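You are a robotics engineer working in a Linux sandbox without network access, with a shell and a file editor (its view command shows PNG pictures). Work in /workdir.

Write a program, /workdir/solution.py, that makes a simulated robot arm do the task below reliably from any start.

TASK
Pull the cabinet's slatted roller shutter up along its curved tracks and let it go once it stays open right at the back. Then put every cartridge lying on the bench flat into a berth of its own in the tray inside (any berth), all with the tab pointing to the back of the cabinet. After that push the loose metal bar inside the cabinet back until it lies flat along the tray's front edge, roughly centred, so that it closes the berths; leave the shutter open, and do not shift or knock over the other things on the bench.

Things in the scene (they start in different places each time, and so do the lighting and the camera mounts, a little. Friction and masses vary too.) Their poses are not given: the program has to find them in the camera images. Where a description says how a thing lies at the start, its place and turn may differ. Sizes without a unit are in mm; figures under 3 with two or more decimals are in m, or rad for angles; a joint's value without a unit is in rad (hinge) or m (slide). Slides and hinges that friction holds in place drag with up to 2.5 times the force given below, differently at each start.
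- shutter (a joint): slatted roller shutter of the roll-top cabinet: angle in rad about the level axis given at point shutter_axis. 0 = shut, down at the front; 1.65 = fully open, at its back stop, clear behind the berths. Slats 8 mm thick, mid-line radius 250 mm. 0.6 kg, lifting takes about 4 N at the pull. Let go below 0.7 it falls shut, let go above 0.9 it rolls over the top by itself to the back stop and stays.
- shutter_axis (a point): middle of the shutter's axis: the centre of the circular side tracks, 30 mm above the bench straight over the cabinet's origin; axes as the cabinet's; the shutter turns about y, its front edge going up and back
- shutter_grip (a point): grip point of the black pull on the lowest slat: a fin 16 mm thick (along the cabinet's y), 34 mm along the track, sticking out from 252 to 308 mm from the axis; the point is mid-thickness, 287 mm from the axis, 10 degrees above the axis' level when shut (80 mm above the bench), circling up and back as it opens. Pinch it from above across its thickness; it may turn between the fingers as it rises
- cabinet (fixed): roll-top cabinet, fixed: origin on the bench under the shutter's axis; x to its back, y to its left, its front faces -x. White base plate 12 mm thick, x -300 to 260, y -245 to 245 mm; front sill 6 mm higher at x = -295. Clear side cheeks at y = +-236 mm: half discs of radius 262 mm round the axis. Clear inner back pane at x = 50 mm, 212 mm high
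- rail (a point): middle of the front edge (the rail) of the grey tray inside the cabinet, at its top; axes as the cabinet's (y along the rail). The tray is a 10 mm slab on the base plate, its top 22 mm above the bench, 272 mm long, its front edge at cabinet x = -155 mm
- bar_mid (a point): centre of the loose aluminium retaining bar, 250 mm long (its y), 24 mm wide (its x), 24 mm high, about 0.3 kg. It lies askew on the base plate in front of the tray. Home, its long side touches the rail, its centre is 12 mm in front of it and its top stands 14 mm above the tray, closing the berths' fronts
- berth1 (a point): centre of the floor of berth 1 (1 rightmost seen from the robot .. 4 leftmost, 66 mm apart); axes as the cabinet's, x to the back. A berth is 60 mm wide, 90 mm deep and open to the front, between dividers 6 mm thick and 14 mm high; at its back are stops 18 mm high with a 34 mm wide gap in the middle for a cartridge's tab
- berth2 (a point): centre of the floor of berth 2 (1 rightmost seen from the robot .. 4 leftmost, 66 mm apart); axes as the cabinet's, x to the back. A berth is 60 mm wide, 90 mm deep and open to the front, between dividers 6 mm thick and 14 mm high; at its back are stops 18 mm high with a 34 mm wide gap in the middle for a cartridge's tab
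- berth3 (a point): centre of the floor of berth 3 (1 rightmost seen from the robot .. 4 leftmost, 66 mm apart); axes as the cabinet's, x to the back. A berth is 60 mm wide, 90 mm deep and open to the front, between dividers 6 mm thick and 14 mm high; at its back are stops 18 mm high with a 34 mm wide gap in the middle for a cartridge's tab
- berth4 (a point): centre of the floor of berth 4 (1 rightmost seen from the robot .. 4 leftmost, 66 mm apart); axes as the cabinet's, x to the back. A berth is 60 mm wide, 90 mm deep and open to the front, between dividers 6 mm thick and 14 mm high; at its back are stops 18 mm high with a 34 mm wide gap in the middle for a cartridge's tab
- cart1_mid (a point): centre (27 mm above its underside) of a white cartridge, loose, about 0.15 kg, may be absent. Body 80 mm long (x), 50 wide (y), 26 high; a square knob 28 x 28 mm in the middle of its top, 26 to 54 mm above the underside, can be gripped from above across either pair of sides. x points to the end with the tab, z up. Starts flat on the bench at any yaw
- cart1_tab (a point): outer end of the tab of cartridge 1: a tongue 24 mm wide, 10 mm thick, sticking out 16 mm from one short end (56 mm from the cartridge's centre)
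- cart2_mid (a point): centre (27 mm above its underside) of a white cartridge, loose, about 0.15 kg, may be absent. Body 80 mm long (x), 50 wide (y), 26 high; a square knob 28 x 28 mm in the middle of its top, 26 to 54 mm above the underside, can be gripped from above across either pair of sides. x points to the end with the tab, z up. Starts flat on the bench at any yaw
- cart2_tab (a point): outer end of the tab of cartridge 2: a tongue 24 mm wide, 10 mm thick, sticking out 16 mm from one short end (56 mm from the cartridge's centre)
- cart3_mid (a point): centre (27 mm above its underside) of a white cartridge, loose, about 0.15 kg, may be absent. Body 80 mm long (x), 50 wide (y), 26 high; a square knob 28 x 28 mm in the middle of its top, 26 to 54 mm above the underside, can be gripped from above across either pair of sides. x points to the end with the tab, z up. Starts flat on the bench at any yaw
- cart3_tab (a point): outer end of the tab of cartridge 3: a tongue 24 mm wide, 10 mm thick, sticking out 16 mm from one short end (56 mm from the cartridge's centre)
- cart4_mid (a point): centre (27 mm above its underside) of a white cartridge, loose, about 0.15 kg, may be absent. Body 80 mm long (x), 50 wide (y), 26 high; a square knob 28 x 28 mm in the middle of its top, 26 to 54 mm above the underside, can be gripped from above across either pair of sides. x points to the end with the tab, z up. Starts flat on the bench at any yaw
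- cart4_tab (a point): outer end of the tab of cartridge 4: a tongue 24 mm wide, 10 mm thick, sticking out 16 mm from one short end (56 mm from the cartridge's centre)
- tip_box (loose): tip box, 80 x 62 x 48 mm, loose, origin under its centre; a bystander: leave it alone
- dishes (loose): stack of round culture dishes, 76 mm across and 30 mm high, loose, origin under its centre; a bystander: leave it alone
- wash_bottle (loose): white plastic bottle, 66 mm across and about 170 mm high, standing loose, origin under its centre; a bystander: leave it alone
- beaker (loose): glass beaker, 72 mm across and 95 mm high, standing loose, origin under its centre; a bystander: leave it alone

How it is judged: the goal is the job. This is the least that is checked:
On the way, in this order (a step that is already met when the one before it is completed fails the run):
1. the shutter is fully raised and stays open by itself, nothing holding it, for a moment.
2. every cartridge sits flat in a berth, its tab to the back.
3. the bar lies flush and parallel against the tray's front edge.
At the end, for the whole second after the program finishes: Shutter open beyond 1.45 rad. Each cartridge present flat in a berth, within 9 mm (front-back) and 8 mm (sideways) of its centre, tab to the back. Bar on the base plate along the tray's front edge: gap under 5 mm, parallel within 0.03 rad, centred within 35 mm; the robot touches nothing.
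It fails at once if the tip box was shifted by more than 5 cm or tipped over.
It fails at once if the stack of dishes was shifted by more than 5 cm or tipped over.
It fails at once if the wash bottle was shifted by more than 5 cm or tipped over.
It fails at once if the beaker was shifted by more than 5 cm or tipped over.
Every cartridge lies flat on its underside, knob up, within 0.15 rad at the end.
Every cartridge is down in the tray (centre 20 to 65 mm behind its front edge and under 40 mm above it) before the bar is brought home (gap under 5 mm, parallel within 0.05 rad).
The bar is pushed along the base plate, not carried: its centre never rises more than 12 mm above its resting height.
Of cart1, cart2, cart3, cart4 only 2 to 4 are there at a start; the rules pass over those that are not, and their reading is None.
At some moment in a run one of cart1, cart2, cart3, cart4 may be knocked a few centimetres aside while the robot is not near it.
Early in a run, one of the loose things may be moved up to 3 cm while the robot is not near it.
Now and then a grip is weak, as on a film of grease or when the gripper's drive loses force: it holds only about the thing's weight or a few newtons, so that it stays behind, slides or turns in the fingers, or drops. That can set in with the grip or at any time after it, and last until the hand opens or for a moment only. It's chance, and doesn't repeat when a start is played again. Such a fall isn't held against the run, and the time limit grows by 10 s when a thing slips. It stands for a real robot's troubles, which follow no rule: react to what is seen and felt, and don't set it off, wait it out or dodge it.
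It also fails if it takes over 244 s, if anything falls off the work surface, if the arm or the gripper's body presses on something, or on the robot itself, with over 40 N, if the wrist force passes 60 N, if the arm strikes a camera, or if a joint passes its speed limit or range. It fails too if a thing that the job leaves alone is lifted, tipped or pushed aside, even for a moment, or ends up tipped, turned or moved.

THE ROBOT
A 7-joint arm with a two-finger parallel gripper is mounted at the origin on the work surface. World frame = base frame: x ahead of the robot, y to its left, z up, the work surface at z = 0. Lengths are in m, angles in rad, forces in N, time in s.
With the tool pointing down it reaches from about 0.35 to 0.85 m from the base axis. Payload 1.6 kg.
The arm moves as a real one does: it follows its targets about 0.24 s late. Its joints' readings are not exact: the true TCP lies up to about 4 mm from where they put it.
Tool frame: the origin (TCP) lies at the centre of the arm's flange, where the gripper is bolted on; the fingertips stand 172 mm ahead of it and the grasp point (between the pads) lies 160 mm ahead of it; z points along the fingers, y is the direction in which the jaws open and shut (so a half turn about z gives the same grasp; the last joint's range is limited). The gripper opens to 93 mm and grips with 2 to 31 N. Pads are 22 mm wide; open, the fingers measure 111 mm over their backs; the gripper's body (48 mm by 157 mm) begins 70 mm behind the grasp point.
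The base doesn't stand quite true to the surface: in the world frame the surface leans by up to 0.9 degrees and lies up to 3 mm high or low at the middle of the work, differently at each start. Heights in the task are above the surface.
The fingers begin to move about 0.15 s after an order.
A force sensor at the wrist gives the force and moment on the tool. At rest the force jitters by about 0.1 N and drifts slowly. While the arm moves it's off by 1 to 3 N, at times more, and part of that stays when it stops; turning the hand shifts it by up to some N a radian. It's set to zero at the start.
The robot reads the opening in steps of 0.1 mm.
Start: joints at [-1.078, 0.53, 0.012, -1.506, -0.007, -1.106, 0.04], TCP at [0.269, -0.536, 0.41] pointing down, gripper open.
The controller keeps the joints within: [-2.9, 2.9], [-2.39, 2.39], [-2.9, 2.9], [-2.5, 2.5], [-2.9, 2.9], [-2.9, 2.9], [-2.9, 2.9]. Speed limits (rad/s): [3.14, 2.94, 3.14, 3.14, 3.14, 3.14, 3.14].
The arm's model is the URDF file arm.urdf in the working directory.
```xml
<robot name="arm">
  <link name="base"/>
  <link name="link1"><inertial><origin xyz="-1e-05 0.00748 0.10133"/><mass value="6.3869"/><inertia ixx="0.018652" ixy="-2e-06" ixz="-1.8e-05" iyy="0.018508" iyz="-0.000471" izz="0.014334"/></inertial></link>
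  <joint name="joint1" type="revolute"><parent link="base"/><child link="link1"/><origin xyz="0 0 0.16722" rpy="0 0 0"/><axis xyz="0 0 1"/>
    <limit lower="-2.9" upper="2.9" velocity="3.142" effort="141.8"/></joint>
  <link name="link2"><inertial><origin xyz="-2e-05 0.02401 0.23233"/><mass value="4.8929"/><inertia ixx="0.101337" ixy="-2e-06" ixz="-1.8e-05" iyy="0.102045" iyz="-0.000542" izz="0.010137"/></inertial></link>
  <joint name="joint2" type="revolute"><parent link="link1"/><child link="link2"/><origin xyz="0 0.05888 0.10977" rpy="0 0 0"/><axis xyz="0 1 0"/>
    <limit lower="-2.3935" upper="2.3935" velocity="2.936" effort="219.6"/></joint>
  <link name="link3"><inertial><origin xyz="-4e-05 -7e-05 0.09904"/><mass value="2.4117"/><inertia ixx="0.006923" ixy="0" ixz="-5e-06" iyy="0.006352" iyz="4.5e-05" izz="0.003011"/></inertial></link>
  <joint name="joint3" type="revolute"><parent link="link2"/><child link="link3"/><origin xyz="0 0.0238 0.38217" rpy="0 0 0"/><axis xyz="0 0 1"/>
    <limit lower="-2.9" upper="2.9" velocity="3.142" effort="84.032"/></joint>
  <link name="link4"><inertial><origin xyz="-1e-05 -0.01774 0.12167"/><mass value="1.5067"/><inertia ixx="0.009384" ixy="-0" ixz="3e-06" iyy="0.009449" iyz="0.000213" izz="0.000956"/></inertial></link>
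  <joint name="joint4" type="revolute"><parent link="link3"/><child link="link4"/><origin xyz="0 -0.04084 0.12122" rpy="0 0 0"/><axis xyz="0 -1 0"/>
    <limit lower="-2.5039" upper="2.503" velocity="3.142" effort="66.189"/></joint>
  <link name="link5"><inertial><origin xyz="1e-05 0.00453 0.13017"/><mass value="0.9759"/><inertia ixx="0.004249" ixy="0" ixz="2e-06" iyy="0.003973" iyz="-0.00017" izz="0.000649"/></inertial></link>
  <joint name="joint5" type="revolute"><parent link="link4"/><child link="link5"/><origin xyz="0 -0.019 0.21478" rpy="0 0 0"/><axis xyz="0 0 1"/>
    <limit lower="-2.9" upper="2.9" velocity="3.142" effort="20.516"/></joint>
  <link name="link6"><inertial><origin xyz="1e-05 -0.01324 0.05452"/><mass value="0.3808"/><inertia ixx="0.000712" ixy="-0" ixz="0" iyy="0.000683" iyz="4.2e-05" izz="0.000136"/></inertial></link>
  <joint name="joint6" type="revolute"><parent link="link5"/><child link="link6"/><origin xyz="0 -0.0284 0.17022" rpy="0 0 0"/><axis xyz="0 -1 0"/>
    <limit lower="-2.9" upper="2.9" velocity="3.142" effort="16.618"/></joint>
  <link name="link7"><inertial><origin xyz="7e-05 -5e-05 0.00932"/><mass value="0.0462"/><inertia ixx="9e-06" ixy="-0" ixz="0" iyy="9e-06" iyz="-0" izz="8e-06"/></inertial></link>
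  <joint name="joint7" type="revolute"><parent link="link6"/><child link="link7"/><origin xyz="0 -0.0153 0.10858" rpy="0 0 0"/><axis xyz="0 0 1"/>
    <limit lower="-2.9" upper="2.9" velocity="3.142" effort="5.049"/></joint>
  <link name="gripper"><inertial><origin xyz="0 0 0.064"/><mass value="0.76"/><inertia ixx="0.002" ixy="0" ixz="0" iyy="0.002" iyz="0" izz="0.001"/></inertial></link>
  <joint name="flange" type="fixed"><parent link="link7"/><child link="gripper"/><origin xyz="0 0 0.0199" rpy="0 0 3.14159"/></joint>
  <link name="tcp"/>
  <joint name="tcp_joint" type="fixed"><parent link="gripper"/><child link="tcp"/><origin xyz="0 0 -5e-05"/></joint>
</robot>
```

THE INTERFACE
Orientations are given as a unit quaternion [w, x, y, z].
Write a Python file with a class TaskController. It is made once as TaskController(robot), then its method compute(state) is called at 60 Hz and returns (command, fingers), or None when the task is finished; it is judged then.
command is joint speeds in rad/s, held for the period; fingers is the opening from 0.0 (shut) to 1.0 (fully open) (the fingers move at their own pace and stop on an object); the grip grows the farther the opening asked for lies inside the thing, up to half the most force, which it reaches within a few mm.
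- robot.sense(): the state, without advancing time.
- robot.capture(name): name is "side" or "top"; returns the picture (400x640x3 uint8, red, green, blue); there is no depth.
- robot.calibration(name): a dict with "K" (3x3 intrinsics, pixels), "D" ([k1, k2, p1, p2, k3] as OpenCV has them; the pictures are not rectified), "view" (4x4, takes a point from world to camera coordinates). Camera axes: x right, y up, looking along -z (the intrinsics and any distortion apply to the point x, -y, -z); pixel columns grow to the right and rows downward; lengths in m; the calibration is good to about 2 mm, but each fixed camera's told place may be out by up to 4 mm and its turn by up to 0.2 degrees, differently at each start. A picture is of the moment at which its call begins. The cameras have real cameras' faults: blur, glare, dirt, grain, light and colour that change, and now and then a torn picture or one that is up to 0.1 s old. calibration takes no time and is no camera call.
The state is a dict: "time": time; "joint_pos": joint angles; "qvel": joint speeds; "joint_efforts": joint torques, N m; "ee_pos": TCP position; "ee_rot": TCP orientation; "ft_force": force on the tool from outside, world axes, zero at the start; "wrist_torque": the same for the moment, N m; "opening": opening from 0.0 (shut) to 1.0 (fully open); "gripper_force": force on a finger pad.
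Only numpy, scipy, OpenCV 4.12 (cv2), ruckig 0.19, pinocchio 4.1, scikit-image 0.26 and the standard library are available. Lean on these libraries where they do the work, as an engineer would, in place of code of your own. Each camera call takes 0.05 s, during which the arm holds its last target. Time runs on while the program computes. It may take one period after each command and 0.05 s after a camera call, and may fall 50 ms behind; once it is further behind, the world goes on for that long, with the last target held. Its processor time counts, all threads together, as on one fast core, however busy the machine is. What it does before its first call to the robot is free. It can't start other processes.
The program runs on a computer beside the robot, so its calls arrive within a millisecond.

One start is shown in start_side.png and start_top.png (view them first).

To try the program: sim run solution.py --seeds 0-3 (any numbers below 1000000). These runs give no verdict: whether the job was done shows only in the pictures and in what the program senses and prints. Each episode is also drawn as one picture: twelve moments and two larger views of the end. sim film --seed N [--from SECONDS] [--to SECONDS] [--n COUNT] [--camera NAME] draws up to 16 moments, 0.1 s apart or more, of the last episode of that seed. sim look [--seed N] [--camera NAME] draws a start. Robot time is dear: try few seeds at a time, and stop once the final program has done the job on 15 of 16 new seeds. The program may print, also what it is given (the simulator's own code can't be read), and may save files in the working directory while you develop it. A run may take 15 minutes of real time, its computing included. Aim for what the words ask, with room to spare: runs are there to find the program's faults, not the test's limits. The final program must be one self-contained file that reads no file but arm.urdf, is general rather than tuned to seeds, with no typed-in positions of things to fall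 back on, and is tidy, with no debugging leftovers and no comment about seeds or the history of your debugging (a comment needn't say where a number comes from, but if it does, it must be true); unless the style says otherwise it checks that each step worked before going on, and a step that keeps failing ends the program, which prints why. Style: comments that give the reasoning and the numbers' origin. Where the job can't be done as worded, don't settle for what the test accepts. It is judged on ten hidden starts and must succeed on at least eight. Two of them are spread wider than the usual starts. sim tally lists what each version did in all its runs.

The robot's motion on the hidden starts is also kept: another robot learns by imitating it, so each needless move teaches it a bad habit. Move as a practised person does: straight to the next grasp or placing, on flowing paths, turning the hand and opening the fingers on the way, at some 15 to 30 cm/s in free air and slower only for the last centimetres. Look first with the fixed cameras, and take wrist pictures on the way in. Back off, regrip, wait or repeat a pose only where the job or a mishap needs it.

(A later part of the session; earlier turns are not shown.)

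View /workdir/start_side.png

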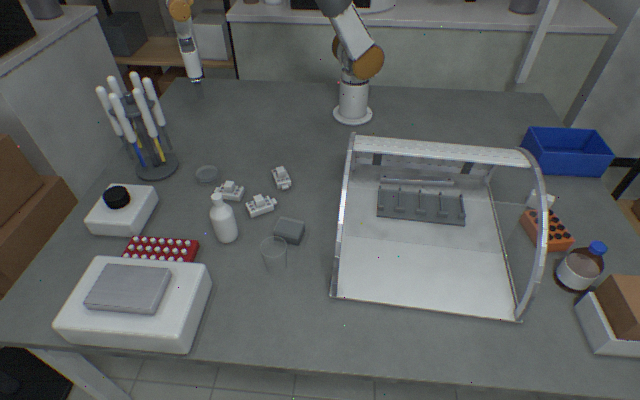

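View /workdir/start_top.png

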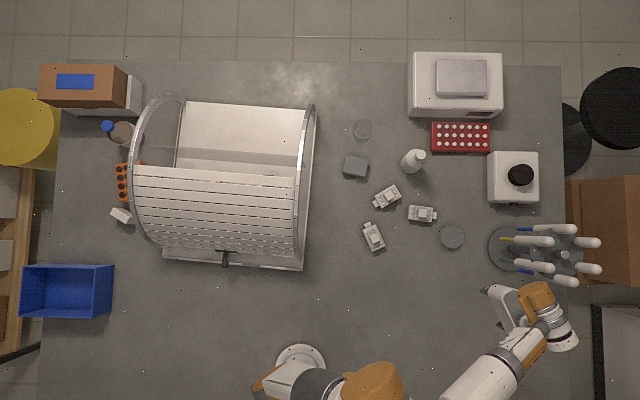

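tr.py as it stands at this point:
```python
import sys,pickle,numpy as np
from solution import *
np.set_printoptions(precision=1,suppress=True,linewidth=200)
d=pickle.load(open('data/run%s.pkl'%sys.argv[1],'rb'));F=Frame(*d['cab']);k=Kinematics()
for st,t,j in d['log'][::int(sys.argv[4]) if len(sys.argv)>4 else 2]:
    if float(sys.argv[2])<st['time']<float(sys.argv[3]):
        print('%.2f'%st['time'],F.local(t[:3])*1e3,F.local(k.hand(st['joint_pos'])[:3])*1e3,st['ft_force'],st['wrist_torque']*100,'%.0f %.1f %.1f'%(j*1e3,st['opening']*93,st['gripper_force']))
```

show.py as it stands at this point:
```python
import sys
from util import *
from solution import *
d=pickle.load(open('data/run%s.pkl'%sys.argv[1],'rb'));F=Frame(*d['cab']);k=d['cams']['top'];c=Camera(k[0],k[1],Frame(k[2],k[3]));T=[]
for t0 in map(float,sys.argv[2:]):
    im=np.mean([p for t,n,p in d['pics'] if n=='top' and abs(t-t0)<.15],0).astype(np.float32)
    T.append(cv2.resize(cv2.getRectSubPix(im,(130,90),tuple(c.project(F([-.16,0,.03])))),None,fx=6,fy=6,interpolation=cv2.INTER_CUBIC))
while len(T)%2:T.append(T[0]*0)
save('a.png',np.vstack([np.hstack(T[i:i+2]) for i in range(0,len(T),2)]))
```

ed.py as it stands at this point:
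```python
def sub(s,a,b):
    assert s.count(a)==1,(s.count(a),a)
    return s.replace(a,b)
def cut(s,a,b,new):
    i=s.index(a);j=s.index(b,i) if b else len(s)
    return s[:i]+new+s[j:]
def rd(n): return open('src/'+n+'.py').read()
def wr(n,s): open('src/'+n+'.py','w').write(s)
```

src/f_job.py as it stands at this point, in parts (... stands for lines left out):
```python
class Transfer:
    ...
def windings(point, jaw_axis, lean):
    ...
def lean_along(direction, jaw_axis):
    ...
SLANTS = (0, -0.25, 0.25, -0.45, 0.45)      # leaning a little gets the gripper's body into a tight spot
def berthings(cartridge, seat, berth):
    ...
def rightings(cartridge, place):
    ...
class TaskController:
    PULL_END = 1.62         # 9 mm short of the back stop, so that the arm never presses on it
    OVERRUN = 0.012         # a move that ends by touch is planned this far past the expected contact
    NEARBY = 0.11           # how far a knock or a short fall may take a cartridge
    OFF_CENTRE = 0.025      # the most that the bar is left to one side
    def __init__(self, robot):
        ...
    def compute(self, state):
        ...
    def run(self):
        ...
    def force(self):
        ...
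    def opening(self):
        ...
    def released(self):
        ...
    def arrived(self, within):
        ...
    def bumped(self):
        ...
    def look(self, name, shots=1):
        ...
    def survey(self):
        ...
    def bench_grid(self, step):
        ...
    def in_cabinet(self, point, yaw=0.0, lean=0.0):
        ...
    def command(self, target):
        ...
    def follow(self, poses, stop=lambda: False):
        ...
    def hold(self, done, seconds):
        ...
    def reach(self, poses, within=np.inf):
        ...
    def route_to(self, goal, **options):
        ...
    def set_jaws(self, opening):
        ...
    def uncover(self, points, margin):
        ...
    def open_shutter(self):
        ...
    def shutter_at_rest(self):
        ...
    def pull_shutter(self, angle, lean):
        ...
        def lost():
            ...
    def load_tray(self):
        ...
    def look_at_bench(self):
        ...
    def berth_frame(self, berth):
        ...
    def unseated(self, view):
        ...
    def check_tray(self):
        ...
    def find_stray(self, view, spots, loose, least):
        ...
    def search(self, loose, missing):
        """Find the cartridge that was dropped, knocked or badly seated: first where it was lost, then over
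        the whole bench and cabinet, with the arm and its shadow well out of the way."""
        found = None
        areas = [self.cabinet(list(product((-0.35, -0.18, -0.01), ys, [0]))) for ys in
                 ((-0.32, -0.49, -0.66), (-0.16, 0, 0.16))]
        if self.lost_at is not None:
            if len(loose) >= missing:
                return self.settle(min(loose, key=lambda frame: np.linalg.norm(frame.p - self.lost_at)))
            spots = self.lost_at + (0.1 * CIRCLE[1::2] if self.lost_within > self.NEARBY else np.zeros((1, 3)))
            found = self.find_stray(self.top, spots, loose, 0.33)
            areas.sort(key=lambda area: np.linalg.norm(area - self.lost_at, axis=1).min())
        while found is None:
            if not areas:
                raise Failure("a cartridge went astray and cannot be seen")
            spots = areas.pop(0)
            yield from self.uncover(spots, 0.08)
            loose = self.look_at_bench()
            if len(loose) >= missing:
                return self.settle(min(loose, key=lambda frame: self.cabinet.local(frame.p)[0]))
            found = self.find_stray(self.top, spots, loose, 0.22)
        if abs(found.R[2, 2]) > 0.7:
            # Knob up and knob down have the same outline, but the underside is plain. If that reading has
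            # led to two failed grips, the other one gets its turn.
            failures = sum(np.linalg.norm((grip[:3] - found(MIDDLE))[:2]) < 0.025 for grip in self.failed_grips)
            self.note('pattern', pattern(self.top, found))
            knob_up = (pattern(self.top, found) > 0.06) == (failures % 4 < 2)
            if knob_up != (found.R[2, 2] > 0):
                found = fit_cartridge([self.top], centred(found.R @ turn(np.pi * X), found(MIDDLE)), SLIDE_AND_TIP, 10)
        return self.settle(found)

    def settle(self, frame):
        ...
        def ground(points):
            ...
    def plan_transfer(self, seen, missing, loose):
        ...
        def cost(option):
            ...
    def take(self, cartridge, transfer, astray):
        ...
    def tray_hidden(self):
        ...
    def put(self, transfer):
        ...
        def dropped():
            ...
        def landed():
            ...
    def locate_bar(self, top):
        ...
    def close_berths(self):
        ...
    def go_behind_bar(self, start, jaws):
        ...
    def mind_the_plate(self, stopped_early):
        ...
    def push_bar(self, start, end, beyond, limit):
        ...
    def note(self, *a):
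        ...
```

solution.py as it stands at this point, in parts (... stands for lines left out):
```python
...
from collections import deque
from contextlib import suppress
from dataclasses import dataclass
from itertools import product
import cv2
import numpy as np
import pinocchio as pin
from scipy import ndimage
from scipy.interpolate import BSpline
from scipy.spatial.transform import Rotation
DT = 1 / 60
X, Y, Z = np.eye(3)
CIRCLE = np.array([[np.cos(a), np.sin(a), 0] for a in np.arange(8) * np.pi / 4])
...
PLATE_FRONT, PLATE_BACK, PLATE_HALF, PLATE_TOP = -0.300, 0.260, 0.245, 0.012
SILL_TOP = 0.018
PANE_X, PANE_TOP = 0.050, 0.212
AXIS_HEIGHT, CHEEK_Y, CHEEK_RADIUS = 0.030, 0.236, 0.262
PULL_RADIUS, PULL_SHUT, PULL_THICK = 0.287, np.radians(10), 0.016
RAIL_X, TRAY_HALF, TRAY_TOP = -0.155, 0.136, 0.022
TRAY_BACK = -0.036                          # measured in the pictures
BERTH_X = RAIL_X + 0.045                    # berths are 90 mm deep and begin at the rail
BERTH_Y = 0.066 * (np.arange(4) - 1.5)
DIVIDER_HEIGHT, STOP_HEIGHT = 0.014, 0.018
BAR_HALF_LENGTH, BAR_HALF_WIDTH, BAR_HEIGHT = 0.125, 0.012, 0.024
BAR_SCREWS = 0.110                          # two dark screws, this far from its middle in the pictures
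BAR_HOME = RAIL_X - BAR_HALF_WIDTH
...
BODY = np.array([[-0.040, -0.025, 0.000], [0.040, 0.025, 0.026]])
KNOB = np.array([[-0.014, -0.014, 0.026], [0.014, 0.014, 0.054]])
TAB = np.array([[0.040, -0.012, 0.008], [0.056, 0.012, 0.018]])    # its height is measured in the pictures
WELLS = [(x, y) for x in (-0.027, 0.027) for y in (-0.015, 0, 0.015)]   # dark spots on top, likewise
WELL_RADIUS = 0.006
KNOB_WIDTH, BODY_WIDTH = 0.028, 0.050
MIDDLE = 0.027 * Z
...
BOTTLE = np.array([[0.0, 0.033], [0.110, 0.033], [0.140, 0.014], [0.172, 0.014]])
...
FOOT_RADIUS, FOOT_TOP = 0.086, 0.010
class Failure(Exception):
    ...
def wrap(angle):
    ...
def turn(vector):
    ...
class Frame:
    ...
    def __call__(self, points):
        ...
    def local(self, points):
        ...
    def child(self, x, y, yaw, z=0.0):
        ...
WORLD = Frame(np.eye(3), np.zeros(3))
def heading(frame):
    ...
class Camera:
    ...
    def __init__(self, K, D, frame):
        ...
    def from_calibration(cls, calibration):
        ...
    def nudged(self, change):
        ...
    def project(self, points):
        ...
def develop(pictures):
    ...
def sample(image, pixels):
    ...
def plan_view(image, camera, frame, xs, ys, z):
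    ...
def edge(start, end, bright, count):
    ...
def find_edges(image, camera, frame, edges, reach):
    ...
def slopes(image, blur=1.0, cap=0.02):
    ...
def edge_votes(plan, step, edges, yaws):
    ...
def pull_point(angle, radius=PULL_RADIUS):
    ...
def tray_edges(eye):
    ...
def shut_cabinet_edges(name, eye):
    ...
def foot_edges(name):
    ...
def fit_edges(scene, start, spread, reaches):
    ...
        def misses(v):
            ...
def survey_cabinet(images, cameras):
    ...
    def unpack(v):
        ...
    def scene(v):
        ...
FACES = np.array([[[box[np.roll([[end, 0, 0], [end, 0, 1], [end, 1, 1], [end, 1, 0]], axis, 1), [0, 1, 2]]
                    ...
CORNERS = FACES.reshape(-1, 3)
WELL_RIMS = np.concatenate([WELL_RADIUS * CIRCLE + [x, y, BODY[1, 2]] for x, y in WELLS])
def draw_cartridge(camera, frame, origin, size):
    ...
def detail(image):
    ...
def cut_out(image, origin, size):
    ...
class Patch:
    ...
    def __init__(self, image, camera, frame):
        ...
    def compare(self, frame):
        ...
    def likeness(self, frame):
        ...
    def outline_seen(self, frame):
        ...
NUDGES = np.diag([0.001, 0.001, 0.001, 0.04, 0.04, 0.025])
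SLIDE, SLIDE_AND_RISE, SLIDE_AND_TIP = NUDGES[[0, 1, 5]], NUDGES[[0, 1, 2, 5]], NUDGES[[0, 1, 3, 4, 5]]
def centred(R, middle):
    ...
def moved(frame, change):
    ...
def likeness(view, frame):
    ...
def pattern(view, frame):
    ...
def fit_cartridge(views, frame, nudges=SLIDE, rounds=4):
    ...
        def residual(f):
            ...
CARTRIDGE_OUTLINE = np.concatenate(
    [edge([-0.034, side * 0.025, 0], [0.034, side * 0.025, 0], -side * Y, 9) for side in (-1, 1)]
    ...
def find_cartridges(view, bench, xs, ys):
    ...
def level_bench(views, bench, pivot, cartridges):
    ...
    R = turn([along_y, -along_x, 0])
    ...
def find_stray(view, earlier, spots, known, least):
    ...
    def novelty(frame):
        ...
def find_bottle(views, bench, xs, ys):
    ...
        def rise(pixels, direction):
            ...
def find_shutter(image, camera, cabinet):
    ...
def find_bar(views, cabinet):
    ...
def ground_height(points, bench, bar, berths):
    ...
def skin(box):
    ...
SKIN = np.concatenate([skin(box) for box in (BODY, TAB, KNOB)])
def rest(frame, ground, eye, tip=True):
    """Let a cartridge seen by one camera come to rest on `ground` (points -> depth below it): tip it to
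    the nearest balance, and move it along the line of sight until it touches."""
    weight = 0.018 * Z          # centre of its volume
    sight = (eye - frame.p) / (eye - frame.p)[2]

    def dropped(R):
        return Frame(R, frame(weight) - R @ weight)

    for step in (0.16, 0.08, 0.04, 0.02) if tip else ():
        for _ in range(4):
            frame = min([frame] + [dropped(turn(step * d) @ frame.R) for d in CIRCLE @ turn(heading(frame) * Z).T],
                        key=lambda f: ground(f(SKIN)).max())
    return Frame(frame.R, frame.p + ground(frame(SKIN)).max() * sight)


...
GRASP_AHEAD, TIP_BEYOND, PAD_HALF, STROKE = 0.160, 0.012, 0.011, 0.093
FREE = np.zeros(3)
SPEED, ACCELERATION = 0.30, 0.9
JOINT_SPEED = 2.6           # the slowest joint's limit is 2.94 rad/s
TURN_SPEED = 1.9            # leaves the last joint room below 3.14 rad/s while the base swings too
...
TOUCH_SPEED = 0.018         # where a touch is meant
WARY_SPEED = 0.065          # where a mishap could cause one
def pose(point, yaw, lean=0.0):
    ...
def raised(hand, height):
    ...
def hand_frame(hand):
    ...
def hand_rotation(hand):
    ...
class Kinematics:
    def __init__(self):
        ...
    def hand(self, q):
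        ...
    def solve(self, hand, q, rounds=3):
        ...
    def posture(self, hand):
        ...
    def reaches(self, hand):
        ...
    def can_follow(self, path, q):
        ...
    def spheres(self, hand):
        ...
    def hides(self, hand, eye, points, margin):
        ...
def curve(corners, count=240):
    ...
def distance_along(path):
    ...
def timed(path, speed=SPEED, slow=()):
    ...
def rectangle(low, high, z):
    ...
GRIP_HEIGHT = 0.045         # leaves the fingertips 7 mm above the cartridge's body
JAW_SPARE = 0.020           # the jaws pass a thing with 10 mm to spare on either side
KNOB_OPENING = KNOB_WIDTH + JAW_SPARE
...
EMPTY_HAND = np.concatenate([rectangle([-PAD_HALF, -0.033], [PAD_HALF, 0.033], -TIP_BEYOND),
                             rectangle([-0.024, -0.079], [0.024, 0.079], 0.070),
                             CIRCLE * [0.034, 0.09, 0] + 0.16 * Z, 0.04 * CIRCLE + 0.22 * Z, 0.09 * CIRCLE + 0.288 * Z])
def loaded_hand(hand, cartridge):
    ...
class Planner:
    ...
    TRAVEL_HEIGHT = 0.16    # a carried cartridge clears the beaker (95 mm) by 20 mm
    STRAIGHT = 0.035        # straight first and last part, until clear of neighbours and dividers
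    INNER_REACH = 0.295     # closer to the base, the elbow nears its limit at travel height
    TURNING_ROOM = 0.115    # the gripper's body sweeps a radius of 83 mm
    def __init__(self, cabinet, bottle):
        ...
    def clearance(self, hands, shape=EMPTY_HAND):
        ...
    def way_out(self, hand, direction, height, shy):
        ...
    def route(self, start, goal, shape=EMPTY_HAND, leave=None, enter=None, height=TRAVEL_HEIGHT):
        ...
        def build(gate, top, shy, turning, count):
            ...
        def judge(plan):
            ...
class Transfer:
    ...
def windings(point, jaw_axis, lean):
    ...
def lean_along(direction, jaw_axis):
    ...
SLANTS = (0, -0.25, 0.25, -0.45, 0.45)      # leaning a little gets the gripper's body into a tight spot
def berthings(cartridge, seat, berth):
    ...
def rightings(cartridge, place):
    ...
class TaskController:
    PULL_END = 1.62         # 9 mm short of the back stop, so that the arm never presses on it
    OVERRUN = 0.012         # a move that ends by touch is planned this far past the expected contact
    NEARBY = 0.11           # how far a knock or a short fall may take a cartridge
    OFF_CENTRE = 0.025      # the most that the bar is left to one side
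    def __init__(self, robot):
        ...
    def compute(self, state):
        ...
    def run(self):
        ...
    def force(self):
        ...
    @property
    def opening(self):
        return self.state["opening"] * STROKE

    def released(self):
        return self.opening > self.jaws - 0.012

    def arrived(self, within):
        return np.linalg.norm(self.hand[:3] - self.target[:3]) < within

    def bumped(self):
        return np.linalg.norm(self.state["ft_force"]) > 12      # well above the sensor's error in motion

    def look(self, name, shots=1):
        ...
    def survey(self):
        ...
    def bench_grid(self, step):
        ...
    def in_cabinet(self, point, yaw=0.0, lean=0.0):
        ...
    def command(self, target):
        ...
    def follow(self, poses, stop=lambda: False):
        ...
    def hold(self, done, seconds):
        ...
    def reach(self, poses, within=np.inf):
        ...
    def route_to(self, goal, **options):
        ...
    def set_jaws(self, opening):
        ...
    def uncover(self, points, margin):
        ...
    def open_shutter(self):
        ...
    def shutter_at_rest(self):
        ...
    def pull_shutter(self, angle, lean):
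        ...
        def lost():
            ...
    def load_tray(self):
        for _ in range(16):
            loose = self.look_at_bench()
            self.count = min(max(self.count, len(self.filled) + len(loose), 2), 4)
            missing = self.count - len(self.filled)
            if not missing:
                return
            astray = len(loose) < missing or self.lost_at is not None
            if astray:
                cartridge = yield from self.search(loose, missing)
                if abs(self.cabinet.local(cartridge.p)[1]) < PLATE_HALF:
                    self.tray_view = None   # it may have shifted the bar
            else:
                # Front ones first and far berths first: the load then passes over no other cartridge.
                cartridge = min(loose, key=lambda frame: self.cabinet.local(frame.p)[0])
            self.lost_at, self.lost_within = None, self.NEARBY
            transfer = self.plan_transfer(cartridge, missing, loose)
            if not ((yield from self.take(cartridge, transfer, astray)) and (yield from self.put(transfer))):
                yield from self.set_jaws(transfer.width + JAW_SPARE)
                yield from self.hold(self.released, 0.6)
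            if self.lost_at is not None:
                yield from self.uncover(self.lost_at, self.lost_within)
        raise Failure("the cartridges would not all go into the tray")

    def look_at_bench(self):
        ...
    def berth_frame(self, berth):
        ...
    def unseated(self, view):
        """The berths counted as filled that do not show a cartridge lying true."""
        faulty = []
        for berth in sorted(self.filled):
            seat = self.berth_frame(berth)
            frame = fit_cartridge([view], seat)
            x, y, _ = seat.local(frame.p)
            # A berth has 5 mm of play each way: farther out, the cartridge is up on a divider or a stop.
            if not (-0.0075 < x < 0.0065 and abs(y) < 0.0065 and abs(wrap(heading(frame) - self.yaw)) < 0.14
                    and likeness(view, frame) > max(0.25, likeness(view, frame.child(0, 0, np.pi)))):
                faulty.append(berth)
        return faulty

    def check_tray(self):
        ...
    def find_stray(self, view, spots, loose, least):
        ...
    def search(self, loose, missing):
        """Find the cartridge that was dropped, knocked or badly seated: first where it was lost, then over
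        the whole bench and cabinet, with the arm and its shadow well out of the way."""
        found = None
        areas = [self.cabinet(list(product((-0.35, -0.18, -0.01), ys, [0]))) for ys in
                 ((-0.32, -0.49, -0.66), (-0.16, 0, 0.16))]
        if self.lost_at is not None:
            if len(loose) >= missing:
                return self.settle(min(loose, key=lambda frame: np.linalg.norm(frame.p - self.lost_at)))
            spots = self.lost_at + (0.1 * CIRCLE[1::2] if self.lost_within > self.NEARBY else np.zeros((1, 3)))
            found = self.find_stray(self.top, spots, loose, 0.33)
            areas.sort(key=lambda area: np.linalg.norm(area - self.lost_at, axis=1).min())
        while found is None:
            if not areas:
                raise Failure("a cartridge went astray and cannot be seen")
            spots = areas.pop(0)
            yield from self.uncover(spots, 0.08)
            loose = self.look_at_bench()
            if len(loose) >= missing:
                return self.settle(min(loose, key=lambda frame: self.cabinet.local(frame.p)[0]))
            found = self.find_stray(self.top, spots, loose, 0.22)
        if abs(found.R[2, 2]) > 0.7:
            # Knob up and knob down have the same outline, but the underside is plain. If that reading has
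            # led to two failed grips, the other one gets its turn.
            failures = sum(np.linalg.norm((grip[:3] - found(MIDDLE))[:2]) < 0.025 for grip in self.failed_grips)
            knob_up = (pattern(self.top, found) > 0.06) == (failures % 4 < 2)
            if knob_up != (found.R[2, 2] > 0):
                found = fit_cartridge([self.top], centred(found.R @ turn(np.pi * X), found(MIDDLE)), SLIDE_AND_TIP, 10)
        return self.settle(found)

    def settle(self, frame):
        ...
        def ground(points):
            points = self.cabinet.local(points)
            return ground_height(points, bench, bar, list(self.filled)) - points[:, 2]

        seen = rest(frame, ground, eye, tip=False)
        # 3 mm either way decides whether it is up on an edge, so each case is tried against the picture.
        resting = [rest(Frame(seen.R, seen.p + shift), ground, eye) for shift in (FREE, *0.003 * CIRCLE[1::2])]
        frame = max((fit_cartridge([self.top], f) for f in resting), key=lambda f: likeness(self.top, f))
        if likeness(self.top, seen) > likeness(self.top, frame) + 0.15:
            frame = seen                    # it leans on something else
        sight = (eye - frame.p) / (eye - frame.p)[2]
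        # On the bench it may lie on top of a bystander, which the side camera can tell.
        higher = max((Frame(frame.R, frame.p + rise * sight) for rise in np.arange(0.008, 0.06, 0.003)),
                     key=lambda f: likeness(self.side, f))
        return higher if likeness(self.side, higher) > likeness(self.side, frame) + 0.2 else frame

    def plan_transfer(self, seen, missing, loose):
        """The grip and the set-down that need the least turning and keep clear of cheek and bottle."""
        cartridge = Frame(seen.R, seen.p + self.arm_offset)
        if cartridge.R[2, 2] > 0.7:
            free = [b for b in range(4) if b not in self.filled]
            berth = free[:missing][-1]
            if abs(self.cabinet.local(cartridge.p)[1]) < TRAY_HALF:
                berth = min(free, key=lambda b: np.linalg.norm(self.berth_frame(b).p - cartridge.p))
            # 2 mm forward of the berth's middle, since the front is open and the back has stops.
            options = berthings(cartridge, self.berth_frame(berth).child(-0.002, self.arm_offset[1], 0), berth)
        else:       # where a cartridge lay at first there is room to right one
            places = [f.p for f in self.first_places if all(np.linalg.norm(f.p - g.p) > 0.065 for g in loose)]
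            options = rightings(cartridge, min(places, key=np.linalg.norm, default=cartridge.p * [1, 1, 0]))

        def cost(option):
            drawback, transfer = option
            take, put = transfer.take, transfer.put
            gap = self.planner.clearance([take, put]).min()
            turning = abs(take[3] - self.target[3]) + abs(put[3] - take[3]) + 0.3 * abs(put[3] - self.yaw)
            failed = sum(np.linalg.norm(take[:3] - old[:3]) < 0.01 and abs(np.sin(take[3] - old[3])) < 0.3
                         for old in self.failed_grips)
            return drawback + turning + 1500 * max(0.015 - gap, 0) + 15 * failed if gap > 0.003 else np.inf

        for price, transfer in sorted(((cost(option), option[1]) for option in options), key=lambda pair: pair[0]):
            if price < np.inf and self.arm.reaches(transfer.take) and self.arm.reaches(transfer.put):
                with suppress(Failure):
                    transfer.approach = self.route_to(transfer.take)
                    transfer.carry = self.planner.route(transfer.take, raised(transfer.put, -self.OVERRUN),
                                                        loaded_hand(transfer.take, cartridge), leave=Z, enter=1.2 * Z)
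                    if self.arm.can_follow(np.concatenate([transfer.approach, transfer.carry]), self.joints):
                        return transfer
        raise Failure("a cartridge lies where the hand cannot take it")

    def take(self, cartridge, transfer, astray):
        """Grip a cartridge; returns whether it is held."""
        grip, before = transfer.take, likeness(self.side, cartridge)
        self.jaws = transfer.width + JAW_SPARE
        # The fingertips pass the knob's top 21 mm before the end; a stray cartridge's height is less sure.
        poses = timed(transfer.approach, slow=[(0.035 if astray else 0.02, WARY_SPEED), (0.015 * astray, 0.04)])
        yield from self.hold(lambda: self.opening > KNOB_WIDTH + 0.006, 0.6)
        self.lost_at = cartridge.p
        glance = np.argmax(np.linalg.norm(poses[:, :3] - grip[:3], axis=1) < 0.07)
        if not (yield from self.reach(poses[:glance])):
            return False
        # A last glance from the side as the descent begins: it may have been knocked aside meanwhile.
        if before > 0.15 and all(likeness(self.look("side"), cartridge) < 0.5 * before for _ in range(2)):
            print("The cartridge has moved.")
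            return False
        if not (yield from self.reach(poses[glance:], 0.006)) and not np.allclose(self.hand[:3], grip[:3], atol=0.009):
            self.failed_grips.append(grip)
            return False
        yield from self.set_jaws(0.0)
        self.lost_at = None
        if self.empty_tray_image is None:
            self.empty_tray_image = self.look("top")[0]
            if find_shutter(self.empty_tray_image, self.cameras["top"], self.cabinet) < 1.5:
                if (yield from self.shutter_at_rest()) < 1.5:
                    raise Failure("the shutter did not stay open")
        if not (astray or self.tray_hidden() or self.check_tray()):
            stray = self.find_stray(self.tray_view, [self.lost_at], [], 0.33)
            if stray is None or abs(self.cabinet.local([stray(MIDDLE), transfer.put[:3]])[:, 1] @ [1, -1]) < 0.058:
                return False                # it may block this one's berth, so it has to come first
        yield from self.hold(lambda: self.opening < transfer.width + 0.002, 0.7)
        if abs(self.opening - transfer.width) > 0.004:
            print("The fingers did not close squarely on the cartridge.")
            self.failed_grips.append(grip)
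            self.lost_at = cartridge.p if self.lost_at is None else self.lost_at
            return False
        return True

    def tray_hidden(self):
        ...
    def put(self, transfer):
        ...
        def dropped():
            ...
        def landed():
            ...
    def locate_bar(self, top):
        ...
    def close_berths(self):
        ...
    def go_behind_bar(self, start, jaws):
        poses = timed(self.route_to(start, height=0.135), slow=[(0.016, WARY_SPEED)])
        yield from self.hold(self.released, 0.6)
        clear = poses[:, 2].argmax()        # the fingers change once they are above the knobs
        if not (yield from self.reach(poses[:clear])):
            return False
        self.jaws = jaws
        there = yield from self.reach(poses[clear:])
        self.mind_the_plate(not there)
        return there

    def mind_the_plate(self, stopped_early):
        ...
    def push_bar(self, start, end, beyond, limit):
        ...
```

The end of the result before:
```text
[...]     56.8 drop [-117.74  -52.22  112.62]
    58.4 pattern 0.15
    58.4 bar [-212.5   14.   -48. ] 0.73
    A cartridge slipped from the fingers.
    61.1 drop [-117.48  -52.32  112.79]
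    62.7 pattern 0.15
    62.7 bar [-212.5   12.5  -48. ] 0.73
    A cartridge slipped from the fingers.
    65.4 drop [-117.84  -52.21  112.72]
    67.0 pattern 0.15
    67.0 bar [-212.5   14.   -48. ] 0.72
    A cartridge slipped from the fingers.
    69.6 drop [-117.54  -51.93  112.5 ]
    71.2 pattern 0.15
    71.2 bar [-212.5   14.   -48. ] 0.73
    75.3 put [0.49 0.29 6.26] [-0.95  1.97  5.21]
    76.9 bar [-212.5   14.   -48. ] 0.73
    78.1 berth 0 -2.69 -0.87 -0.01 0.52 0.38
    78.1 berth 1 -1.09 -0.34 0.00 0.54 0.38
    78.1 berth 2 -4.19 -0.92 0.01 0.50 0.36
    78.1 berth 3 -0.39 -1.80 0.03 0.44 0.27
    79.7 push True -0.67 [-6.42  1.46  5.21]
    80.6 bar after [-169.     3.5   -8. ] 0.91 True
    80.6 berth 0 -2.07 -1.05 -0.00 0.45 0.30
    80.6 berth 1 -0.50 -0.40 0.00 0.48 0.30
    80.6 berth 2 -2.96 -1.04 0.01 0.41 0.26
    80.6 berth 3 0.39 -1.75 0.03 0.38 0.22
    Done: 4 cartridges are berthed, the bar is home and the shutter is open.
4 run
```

```bash
cd /workdir; grep -A60 '^seed 23:' run.log | grep 'settle\|plan' | cut -c1-300| sed -n 3,9p; python3 tr.py 23 32.7 33.6 4; echo; python3 tr.py 23 41.4 43.4 8;echo; python3 tr.py 23 47.3 48.4 5; echo; python3 tr.py 17 44.3 45.2 3; python3 show.py 23 37.0 44.4 49.9 80.6
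```

View /workdir/a.png

```text
    23.8 plan [ 0.46 -0.4   0.05 -0.66  0.  ] [ 0.48  0.24  0.07 -0.06  0.  ] 1 4.38
    33.1 plan [ 0.6  -0.18  0.05 -1.91  0.  ] [ 0.48  0.17  0.07 -0.06  0.  ] 0 3.71
    44.4 settle [476.81 235.41  25.36] [-0.01  0.1   1.  ] 0.51 [(array([-0.01,  0.22,  0.98]), 0.51), (array([-0.  , -0.01,  1.  ]), 0.5), (array([-0.01,  0.02,  1.  ]), 0.52), (array([ 0.01, -0.31,  0.95]), 0.26), (array([-0.01,  0.34,  0.94]), 0.46)]
    44.4 plan [ 0.48  0.22  0.11 -0.05  0.  ] [ 0.48  0.24  0.07 -0.06  0.  ] 1 1.12
    49.9 settle [476.5  235.32  25.52] [-0.01  0.1   1.  ] 0.53 [(array([-0.  ,  0.23,  0.97]), 0.51), (array([0., 0., 1.]), 0.52), (array([0.  , 0.04, 1.  ]), 0.54), (array([ 0.  , -0.34,  0.94]), 0.23), (array([ 0.  , -0.34,  0.94]), 0.25)]
    49.9 plan [ 0.48  0.22  0.11 -0.05  0.  ] [ 0.48  0.24  0.07 -0.06  0.  ] 1 0.89
    54.1 settle [476.44 235.12  25.3 ] [-0.01  0.09  1.  ] 0.52 [(array([0.01, 0.25, 0.97]), 0.5), (array([0.  , 0.03, 1.  ]), 0.53), (array([-0.  ,  0.06,  1.  ]), 0.53), (array([ 0.01, -0.33,  0.95]), 0.26), (array([ 0.  , -0.32,  0.95]), 0.26)]
32.73 [-112.   -33.2   65.8] [-111.6  -33.2   72.5] [-0.3  0.9 -1.1] [-0.9  0.4  0.6] 0 28.0 15.4
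32.80 [-112.   -33.2   64.6] [-111.6  -33.2   70.4] [-0.5  0.4 -0.8] [0.7 0.  1.7] 0 28.0 15.4
32.87 [-112.   -33.2   63.4] [-111.5  -33.1   68.9] [-0.7  0.1 -1.4] [ 0.3 -0.6  1.5] 0 28.0 15.4
32.93 [-112.   -33.2   62.2] [-111.4  -33.    67.5] [-0.6 -0.  -1.2] [ 0.2 -0.8  2.5] 0 28.0 15.4
33.00 [-112.   -33.2   61. ] [-111.4  -33.    66.2] [-0.3  0.3 -0.9] [ 0.1 -0.1  1. ] 0 28.0 15.4
33.07 [-112.   -33.2   67.4] [-111.3  -32.9   65.3] [-2.9  1.7 24.4] [ 2.4 57.2 13.1] 48 28.0 15.5
33.28 [-112.   -33.2   68.5] [-111.2  -32.8   65.6] [-0.3  0.5  0.1] [ 1.6 -1.3  0.9] 48 41.1 0.0
33.35 [-112.   -33.2   73.5] [-111.6  -33.    66. ] [-0.2  0.7  0. ] [0.2 0.4 0.4] 48 46.3 0.0
33.42 [-112.   -33.3   82.4] [-111.9  -33.2   66.7] [-0.3  0.6  0. ] [ 0.7 -0.7  0.9] 48 47.5 0.0
33.48 [-112.   -33.3   95.3] [-112.6  -33.7   68.3] [ 0.   0.4 -0.2] [-0.2 -0.4  2. ] 48 47.9 0.0
33.55 [-112.4  -33.7  109.6] [-113.2  -34.1   72.2] [-0.7  0.9 -0.5] [ 0.5 -0.6  1.6] 48 48.0 0.0

41.48 [-112.   -99.2   61.3] [-111.5  -98.9   66.5] [-0.5  0.5 -1.5] [ 0.6 -0.6  1.7] 0 27.9 15.5
41.62 [-112.   -97.6   69.5] [-111.2  -98.5   65.4] [-5.1  3.7 19.7] [39.2 84.2  3.9] 48 27.9 15.5
41.75 [-112.   -97.6   69.5] [-111.6  -98.7   66.5] [-0.7  0.1  0.4] [-0.6 -0.3  2. ] 48 40.9 0.0
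42.42 [-112.1  -97.6   75.6] [-111.8  -97.5   69.6] [-0.5  0.6  0.1] [ 0.6 -0.5  1.5] 48 48.0 0.0
42.56 [-112.1  -97.7   96.2] [-112.2  -97.7   71.3] [-0.1  0.5 -0.4] [-0.5 -0.7  1.9] 48 48.0 0.0
42.69 [-114.1  -97.2  110.7] [-112.5  -97.9   81.8] [-0.5 -0.1 -0.6] [-0.8  0.2  1.5] 48 48.0 0.0
42.83 [-132.8  -91.7  122.9] [-111.5  -97.1   99.5] [-0.7  0.3 -0.2] [-1.1 -2.7  1.4] 48 48.0 0.0
42.96 [-167.5  -81.4  132.6] [-118.5  -94.4  113.6] [ 0.8 -0.5  0.5] [-2.6 -6.   1.9] 48 48.0 0.0
43.09 [-205.2  -70.3  138.8] [-142.1  -87.9  124.4] [0.3 0.5 0.3] [-1.3 -4.   0.7] 48 48.0 0.0
43.23 [-242.9  -59.2  143.1] [-174.8  -77.8  133.7] [ 0.5 -1.1 -0.7] [ 0.1 -1.8  1.4] 48 48.0 0.0
43.36 [-280.2  -48.1  146.3] [-211.   -66.7  140.3] [ 0.6 -0.6 -0.4] [-0.2 -0.9  0.8] 48 48.0 0.0

47.32 [-117.7  -52.2  137.9] [-129.3  -49.9  151.8] [0.  0.5 0.3] [-0.9 -5.9  3. ] 48 48.0 0.0
47.40 [-117.7  -52.2  132.5] [-123.8  -51.3  146.9] [0.1 0.2 0.1] [ 0.3 -3.8  2.4] 48 48.0 0.0
47.48 [-117.7  -52.1  127.6] [-121.2  -51.7  142.2] [-0.6  0.7  0.2] [ 0.1 -1.6  1.2] 48 48.0 0.0
47.57 [-117.7  -52.1  124.2] [-119.3  -51.4  137.9] [-0.6  0.4  0. ] [ 1.1 -1.2  2.7] 48 48.0 0.0
47.65 [-117.7  -52.1  120.9] [-118.   -51.   133.4] [-0.3  1.1  0.3] [ 0.9 -1.2  1.5] 48 48.0 0.0
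47.73 [-117.7  -52.1  117.6] [-117.9  -51.2  128.9] [-0.2  0.7  0.2] [ 0.3 -0.9  2.1] 48 48.0 0.0
47.82 [-117.7  -52.1  114.2] [-117.8  -51.4  124.9] [-0.7  1.  -0.1] [ 1.  -0.9  1.1] 48 48.0 0.0
47.90 [-117.7  -52.1  111.8] [-117.7  -51.5  121.3] [-0.8  0.4 -0.1] [-0.1 -0.9  1.6] 48 48.0 0.0
47.98 [-117.7  -52.1  111.8] [-117.5  -51.6  117.9] [-0.3  0.6 -0. ] [ 0.3 -0.5  1.7] 48 48.0 0.0
48.07 [-117.7  -52.1  111.8] [-117.7  -51.7  115. ] [-0.2  0.1 -0.4] [ 0.7 -0.2  0.4] 0 48.0 0.0
48.15 [-117.7  -52.1  111.8] [-117.7  -51.8  113.2] [-0.3 -0.1 -0.1] [ 0.5 -0.3  1.2] 0 48.0 0.0
48.23 [-117.7  -52.1  111.8] [-117.5  -51.8  112.6] [-0.   0.   0.2] [-0.6 -0.3  0.7] 0 33.8 0.0
48.32 [-117.4  -52.1  162.5] [-117.4  -51.8  112.5] [-0.4  0.1 -0.2] [-0.  -1.3  1.1] 48 11.0 0.0

44.33 [-187.    -3.7   36. ] [-192.1   -3.8   35.9] [-1.  -0.1  0.2] [-0.6 11.3 -0.2] 93 93.0 0.3
44.38 [-186.1   -3.7   36. ] [-191.1   -3.8   36. ] [-0.5  0.2 -0.3] [-1.5 10.1 -0.3] 93 93.0 0.3
44.42 [-185.3   -3.7   36. ] [-190.    -3.8   36. ] [-0.6  0.  -0.5] [-0.9 10.4 -0.1] 93 93.0 0.3
44.48 [-184.4   -3.7   36. ] [-189.1   -3.8   36. ] [-0.4  0.2 -0.2] [-0.8 11.  -0.3] 93 93.0 0.3
44.52 [-183.5   -3.7   36. ] [-188.1   -3.7   36. ] [-0.6 -0.3 -0.4] [-1.1 11.1 -0.4] 93 93.0 0.3
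44.58 [-182.6   -3.7   36. ] [-187.3   -3.8   36. ] [-2.5  0.5  0.8] [ 8.1 48.8 15.1] 93 93.0 1.4
44.62 [-181.7   -3.7   36. ] [-187.1   -3.9   35.9] [-6.8  2.7  5. ] [ 64.4 113.4  35.9] 93 93.0 3.3
44.67 [-191.2   -4.3   36. ] [-187.1   -3.9   35.9] [-8.6  1.7  7.2] [ 63.4 144.   39.2] 93 93.0 4.3
44.73 [-194.3   -4.5   37. ] [-187.    -3.9   35.9] [-9.7  1.5  9.4] [ 66.6 165.8  38.8] 93 93.0 5.0
44.77 [-199.2   -4.6   39.2] [-187.1   -3.9   35.9] [-7.3  1.1  8.2] [ 59.1 127.6  34.6] 93 93.0 3.9
44.83 [-205.9   -4.7   42.8] [-187.2   -3.9   35.9] [-2.  -0.1  2.3] [ 9.9 35.7 11.2] 93 93.0 1.1
44.88 [-214.3   -4.7   47.7] [-188.1   -4.    36.1] [ 1.2 -0.1 -0.6] [ 1.3 -4.4  0.2] 93 93.0 0.0
44.92 [-224.5   -4.6   54. ] [-191.2   -4.6   36.8] [-0.1  0.1 -0.4] [-1.4 -4.3 -0.6] 93 93.0 0.0
44.98 [-236.2   -4.5   61.7] [-196.1   -5.2   38.4] [ 1.5 -0.6 -0.2] [-0.1 -3.3  1.4] 93 93.0 0.0
45.02 [-248.5   -4.3   69.9] [-202.6   -5.5   41.2] [ 1.1 -0.1  0.2] [-1.8 -2.5  0.1] 93 93.0 0.0
45.08 [-260.6   -4.1   78.2] [-210.3   -5.5   45.4] [ 0.7  0.5 -0.8] [-0.8 -2.6  0.2] 93 93.0 0.0
45.12 [-271.6   -3.9   85.9] [-219.2   -5.3   50.8] [-0.4  0.5 -0.7] [-1.5 -2.8  0.3] 93 93.0 0.0
45.17 [-280.8   -3.7   92.3] [-228.9   -4.8   57.3] [-0.2  0.2 -0.8] [-2.  -1.   0.2] 93 93.0 0.0
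```

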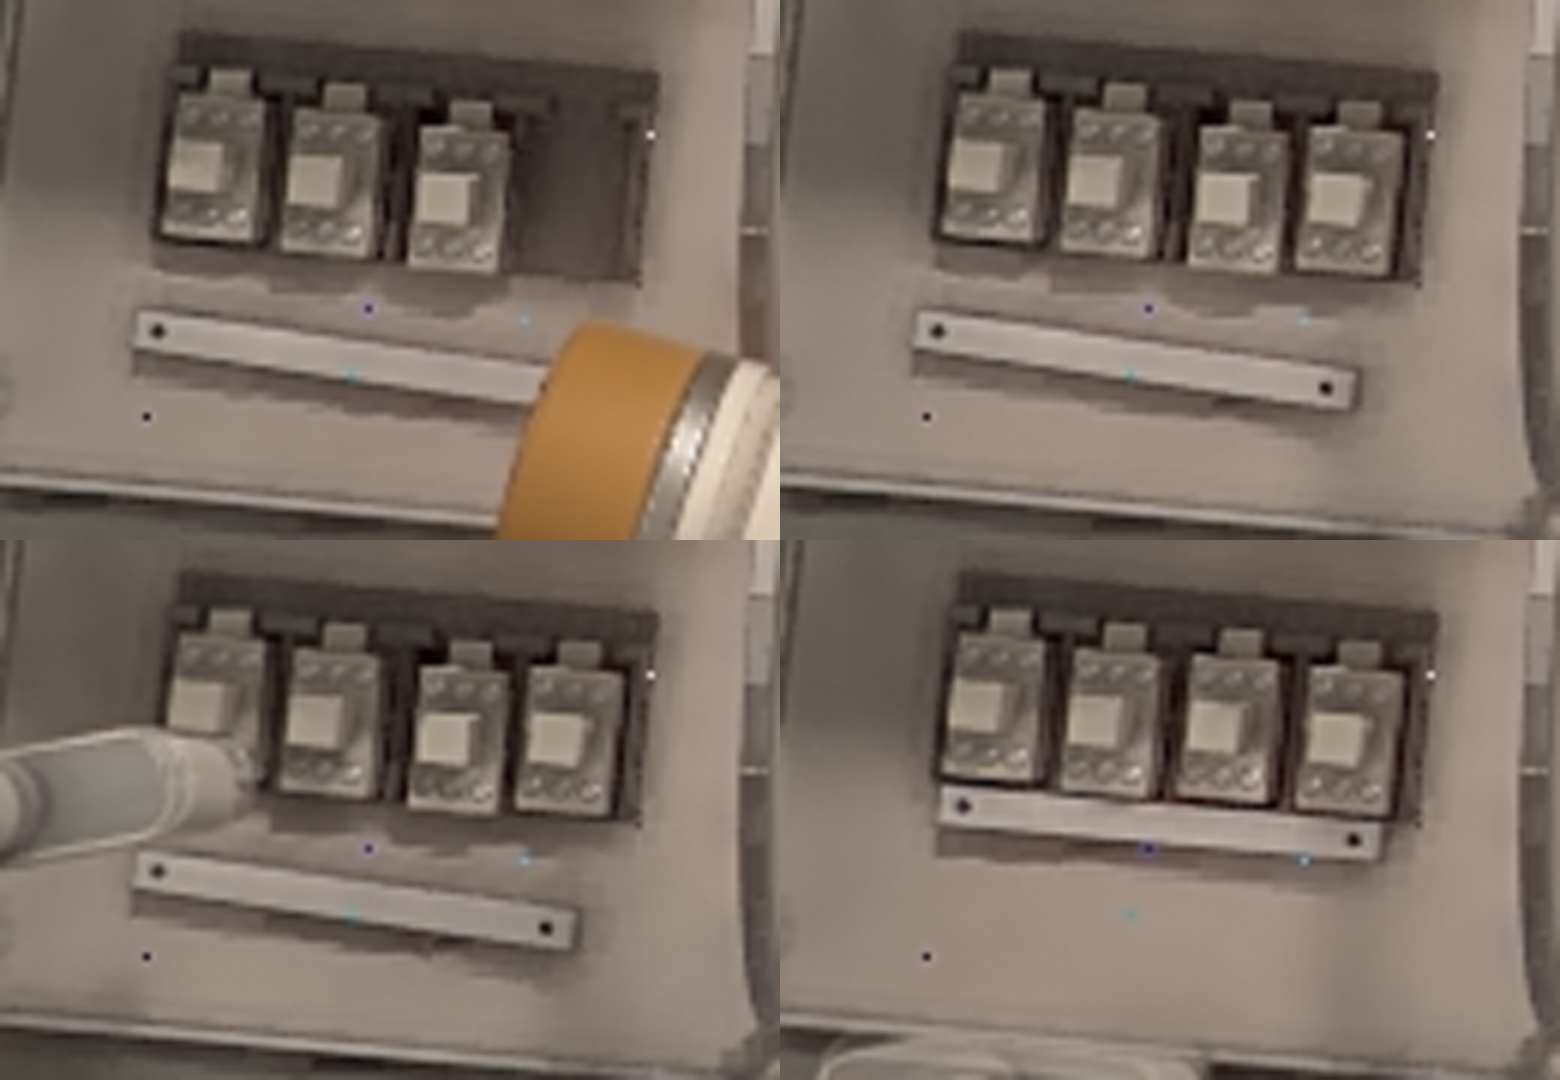

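```bash
cd /workdir; python3 - <<'E'
from ed import *
s=rd('f_job')
s=cut(s,"        sight = (eye - frame.p) / (eye - frame.p)[2]\n","    def plan_transfer",'''        if inside:
            return frame
        # On the bench it may lie on top of a bystander, which the side camera can tell.
        sight = (eye - frame.p) / (eye - frame.p)[2]
        higher = max((Frame(frame.R, frame.p + rise * sight) for rise in np.arange(0.008, 0.06, 0.003)),
                     key=lambda f: likeness(self.side, f))
        clearly = likeness(self.side, higher) > max(likeness(self.side, frame) + 0.2, 0.35)
        return higher if clearly and self.failures_at(frame) % 2 == 0 else frame

    def failures_at(self, frame):
        return sum(np.linalg.norm((grip[:3] - frame(MIDDLE))[:2]) < 0.03 for grip in self.failed_grips)

''')
s=cut(s,"            failures = sum(","            self.note('pattern'","")
s=sub(s,"(failures % 4 < 2)","(self.failures_at(found) % 4 < 2)")
s=sub(s,"        yield from self.hold(lambda: self.opening < transfer.width + 0.002, 0.7)\n","        yield from self.hold(lambda: self.closed_on(transfer.width) or self.opening < transfer.width - 0.004, 0.7)\n")
s=sub(s,"    def arrived(",'''    def closed_on(self, width):
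        return abs(self.opening - width) < 0.002 and self.state["gripper_force"] > 1

    def arrived(''')
s=sub(s,"""                yield from self.hold(self.released, 0.6)
            if self.lost_at is not None:
""","""            if self.lost_at is not None:
                yield from self.hold(self.released, 0.6)
""")
s=sub(s,"# 2 mm forward of","# 1 mm forward of");s=sub(s,".child(-0.002, self.arm",".child(-0.001, self.arm")
s=sub(s,"-0.0075 < x","-0.008 < x")
s=sub(s,"# A berth has 5 mm of play each way: farther out, the cartridge is up on a divider or a stop.","# A berth has 5 mm of play: farther out, the cartridge is up on a divider or a stop, or juts out.")
wr('f_job',s)
E
python3 show.py 17 45.6 48.9
```

View /workdir/a.png

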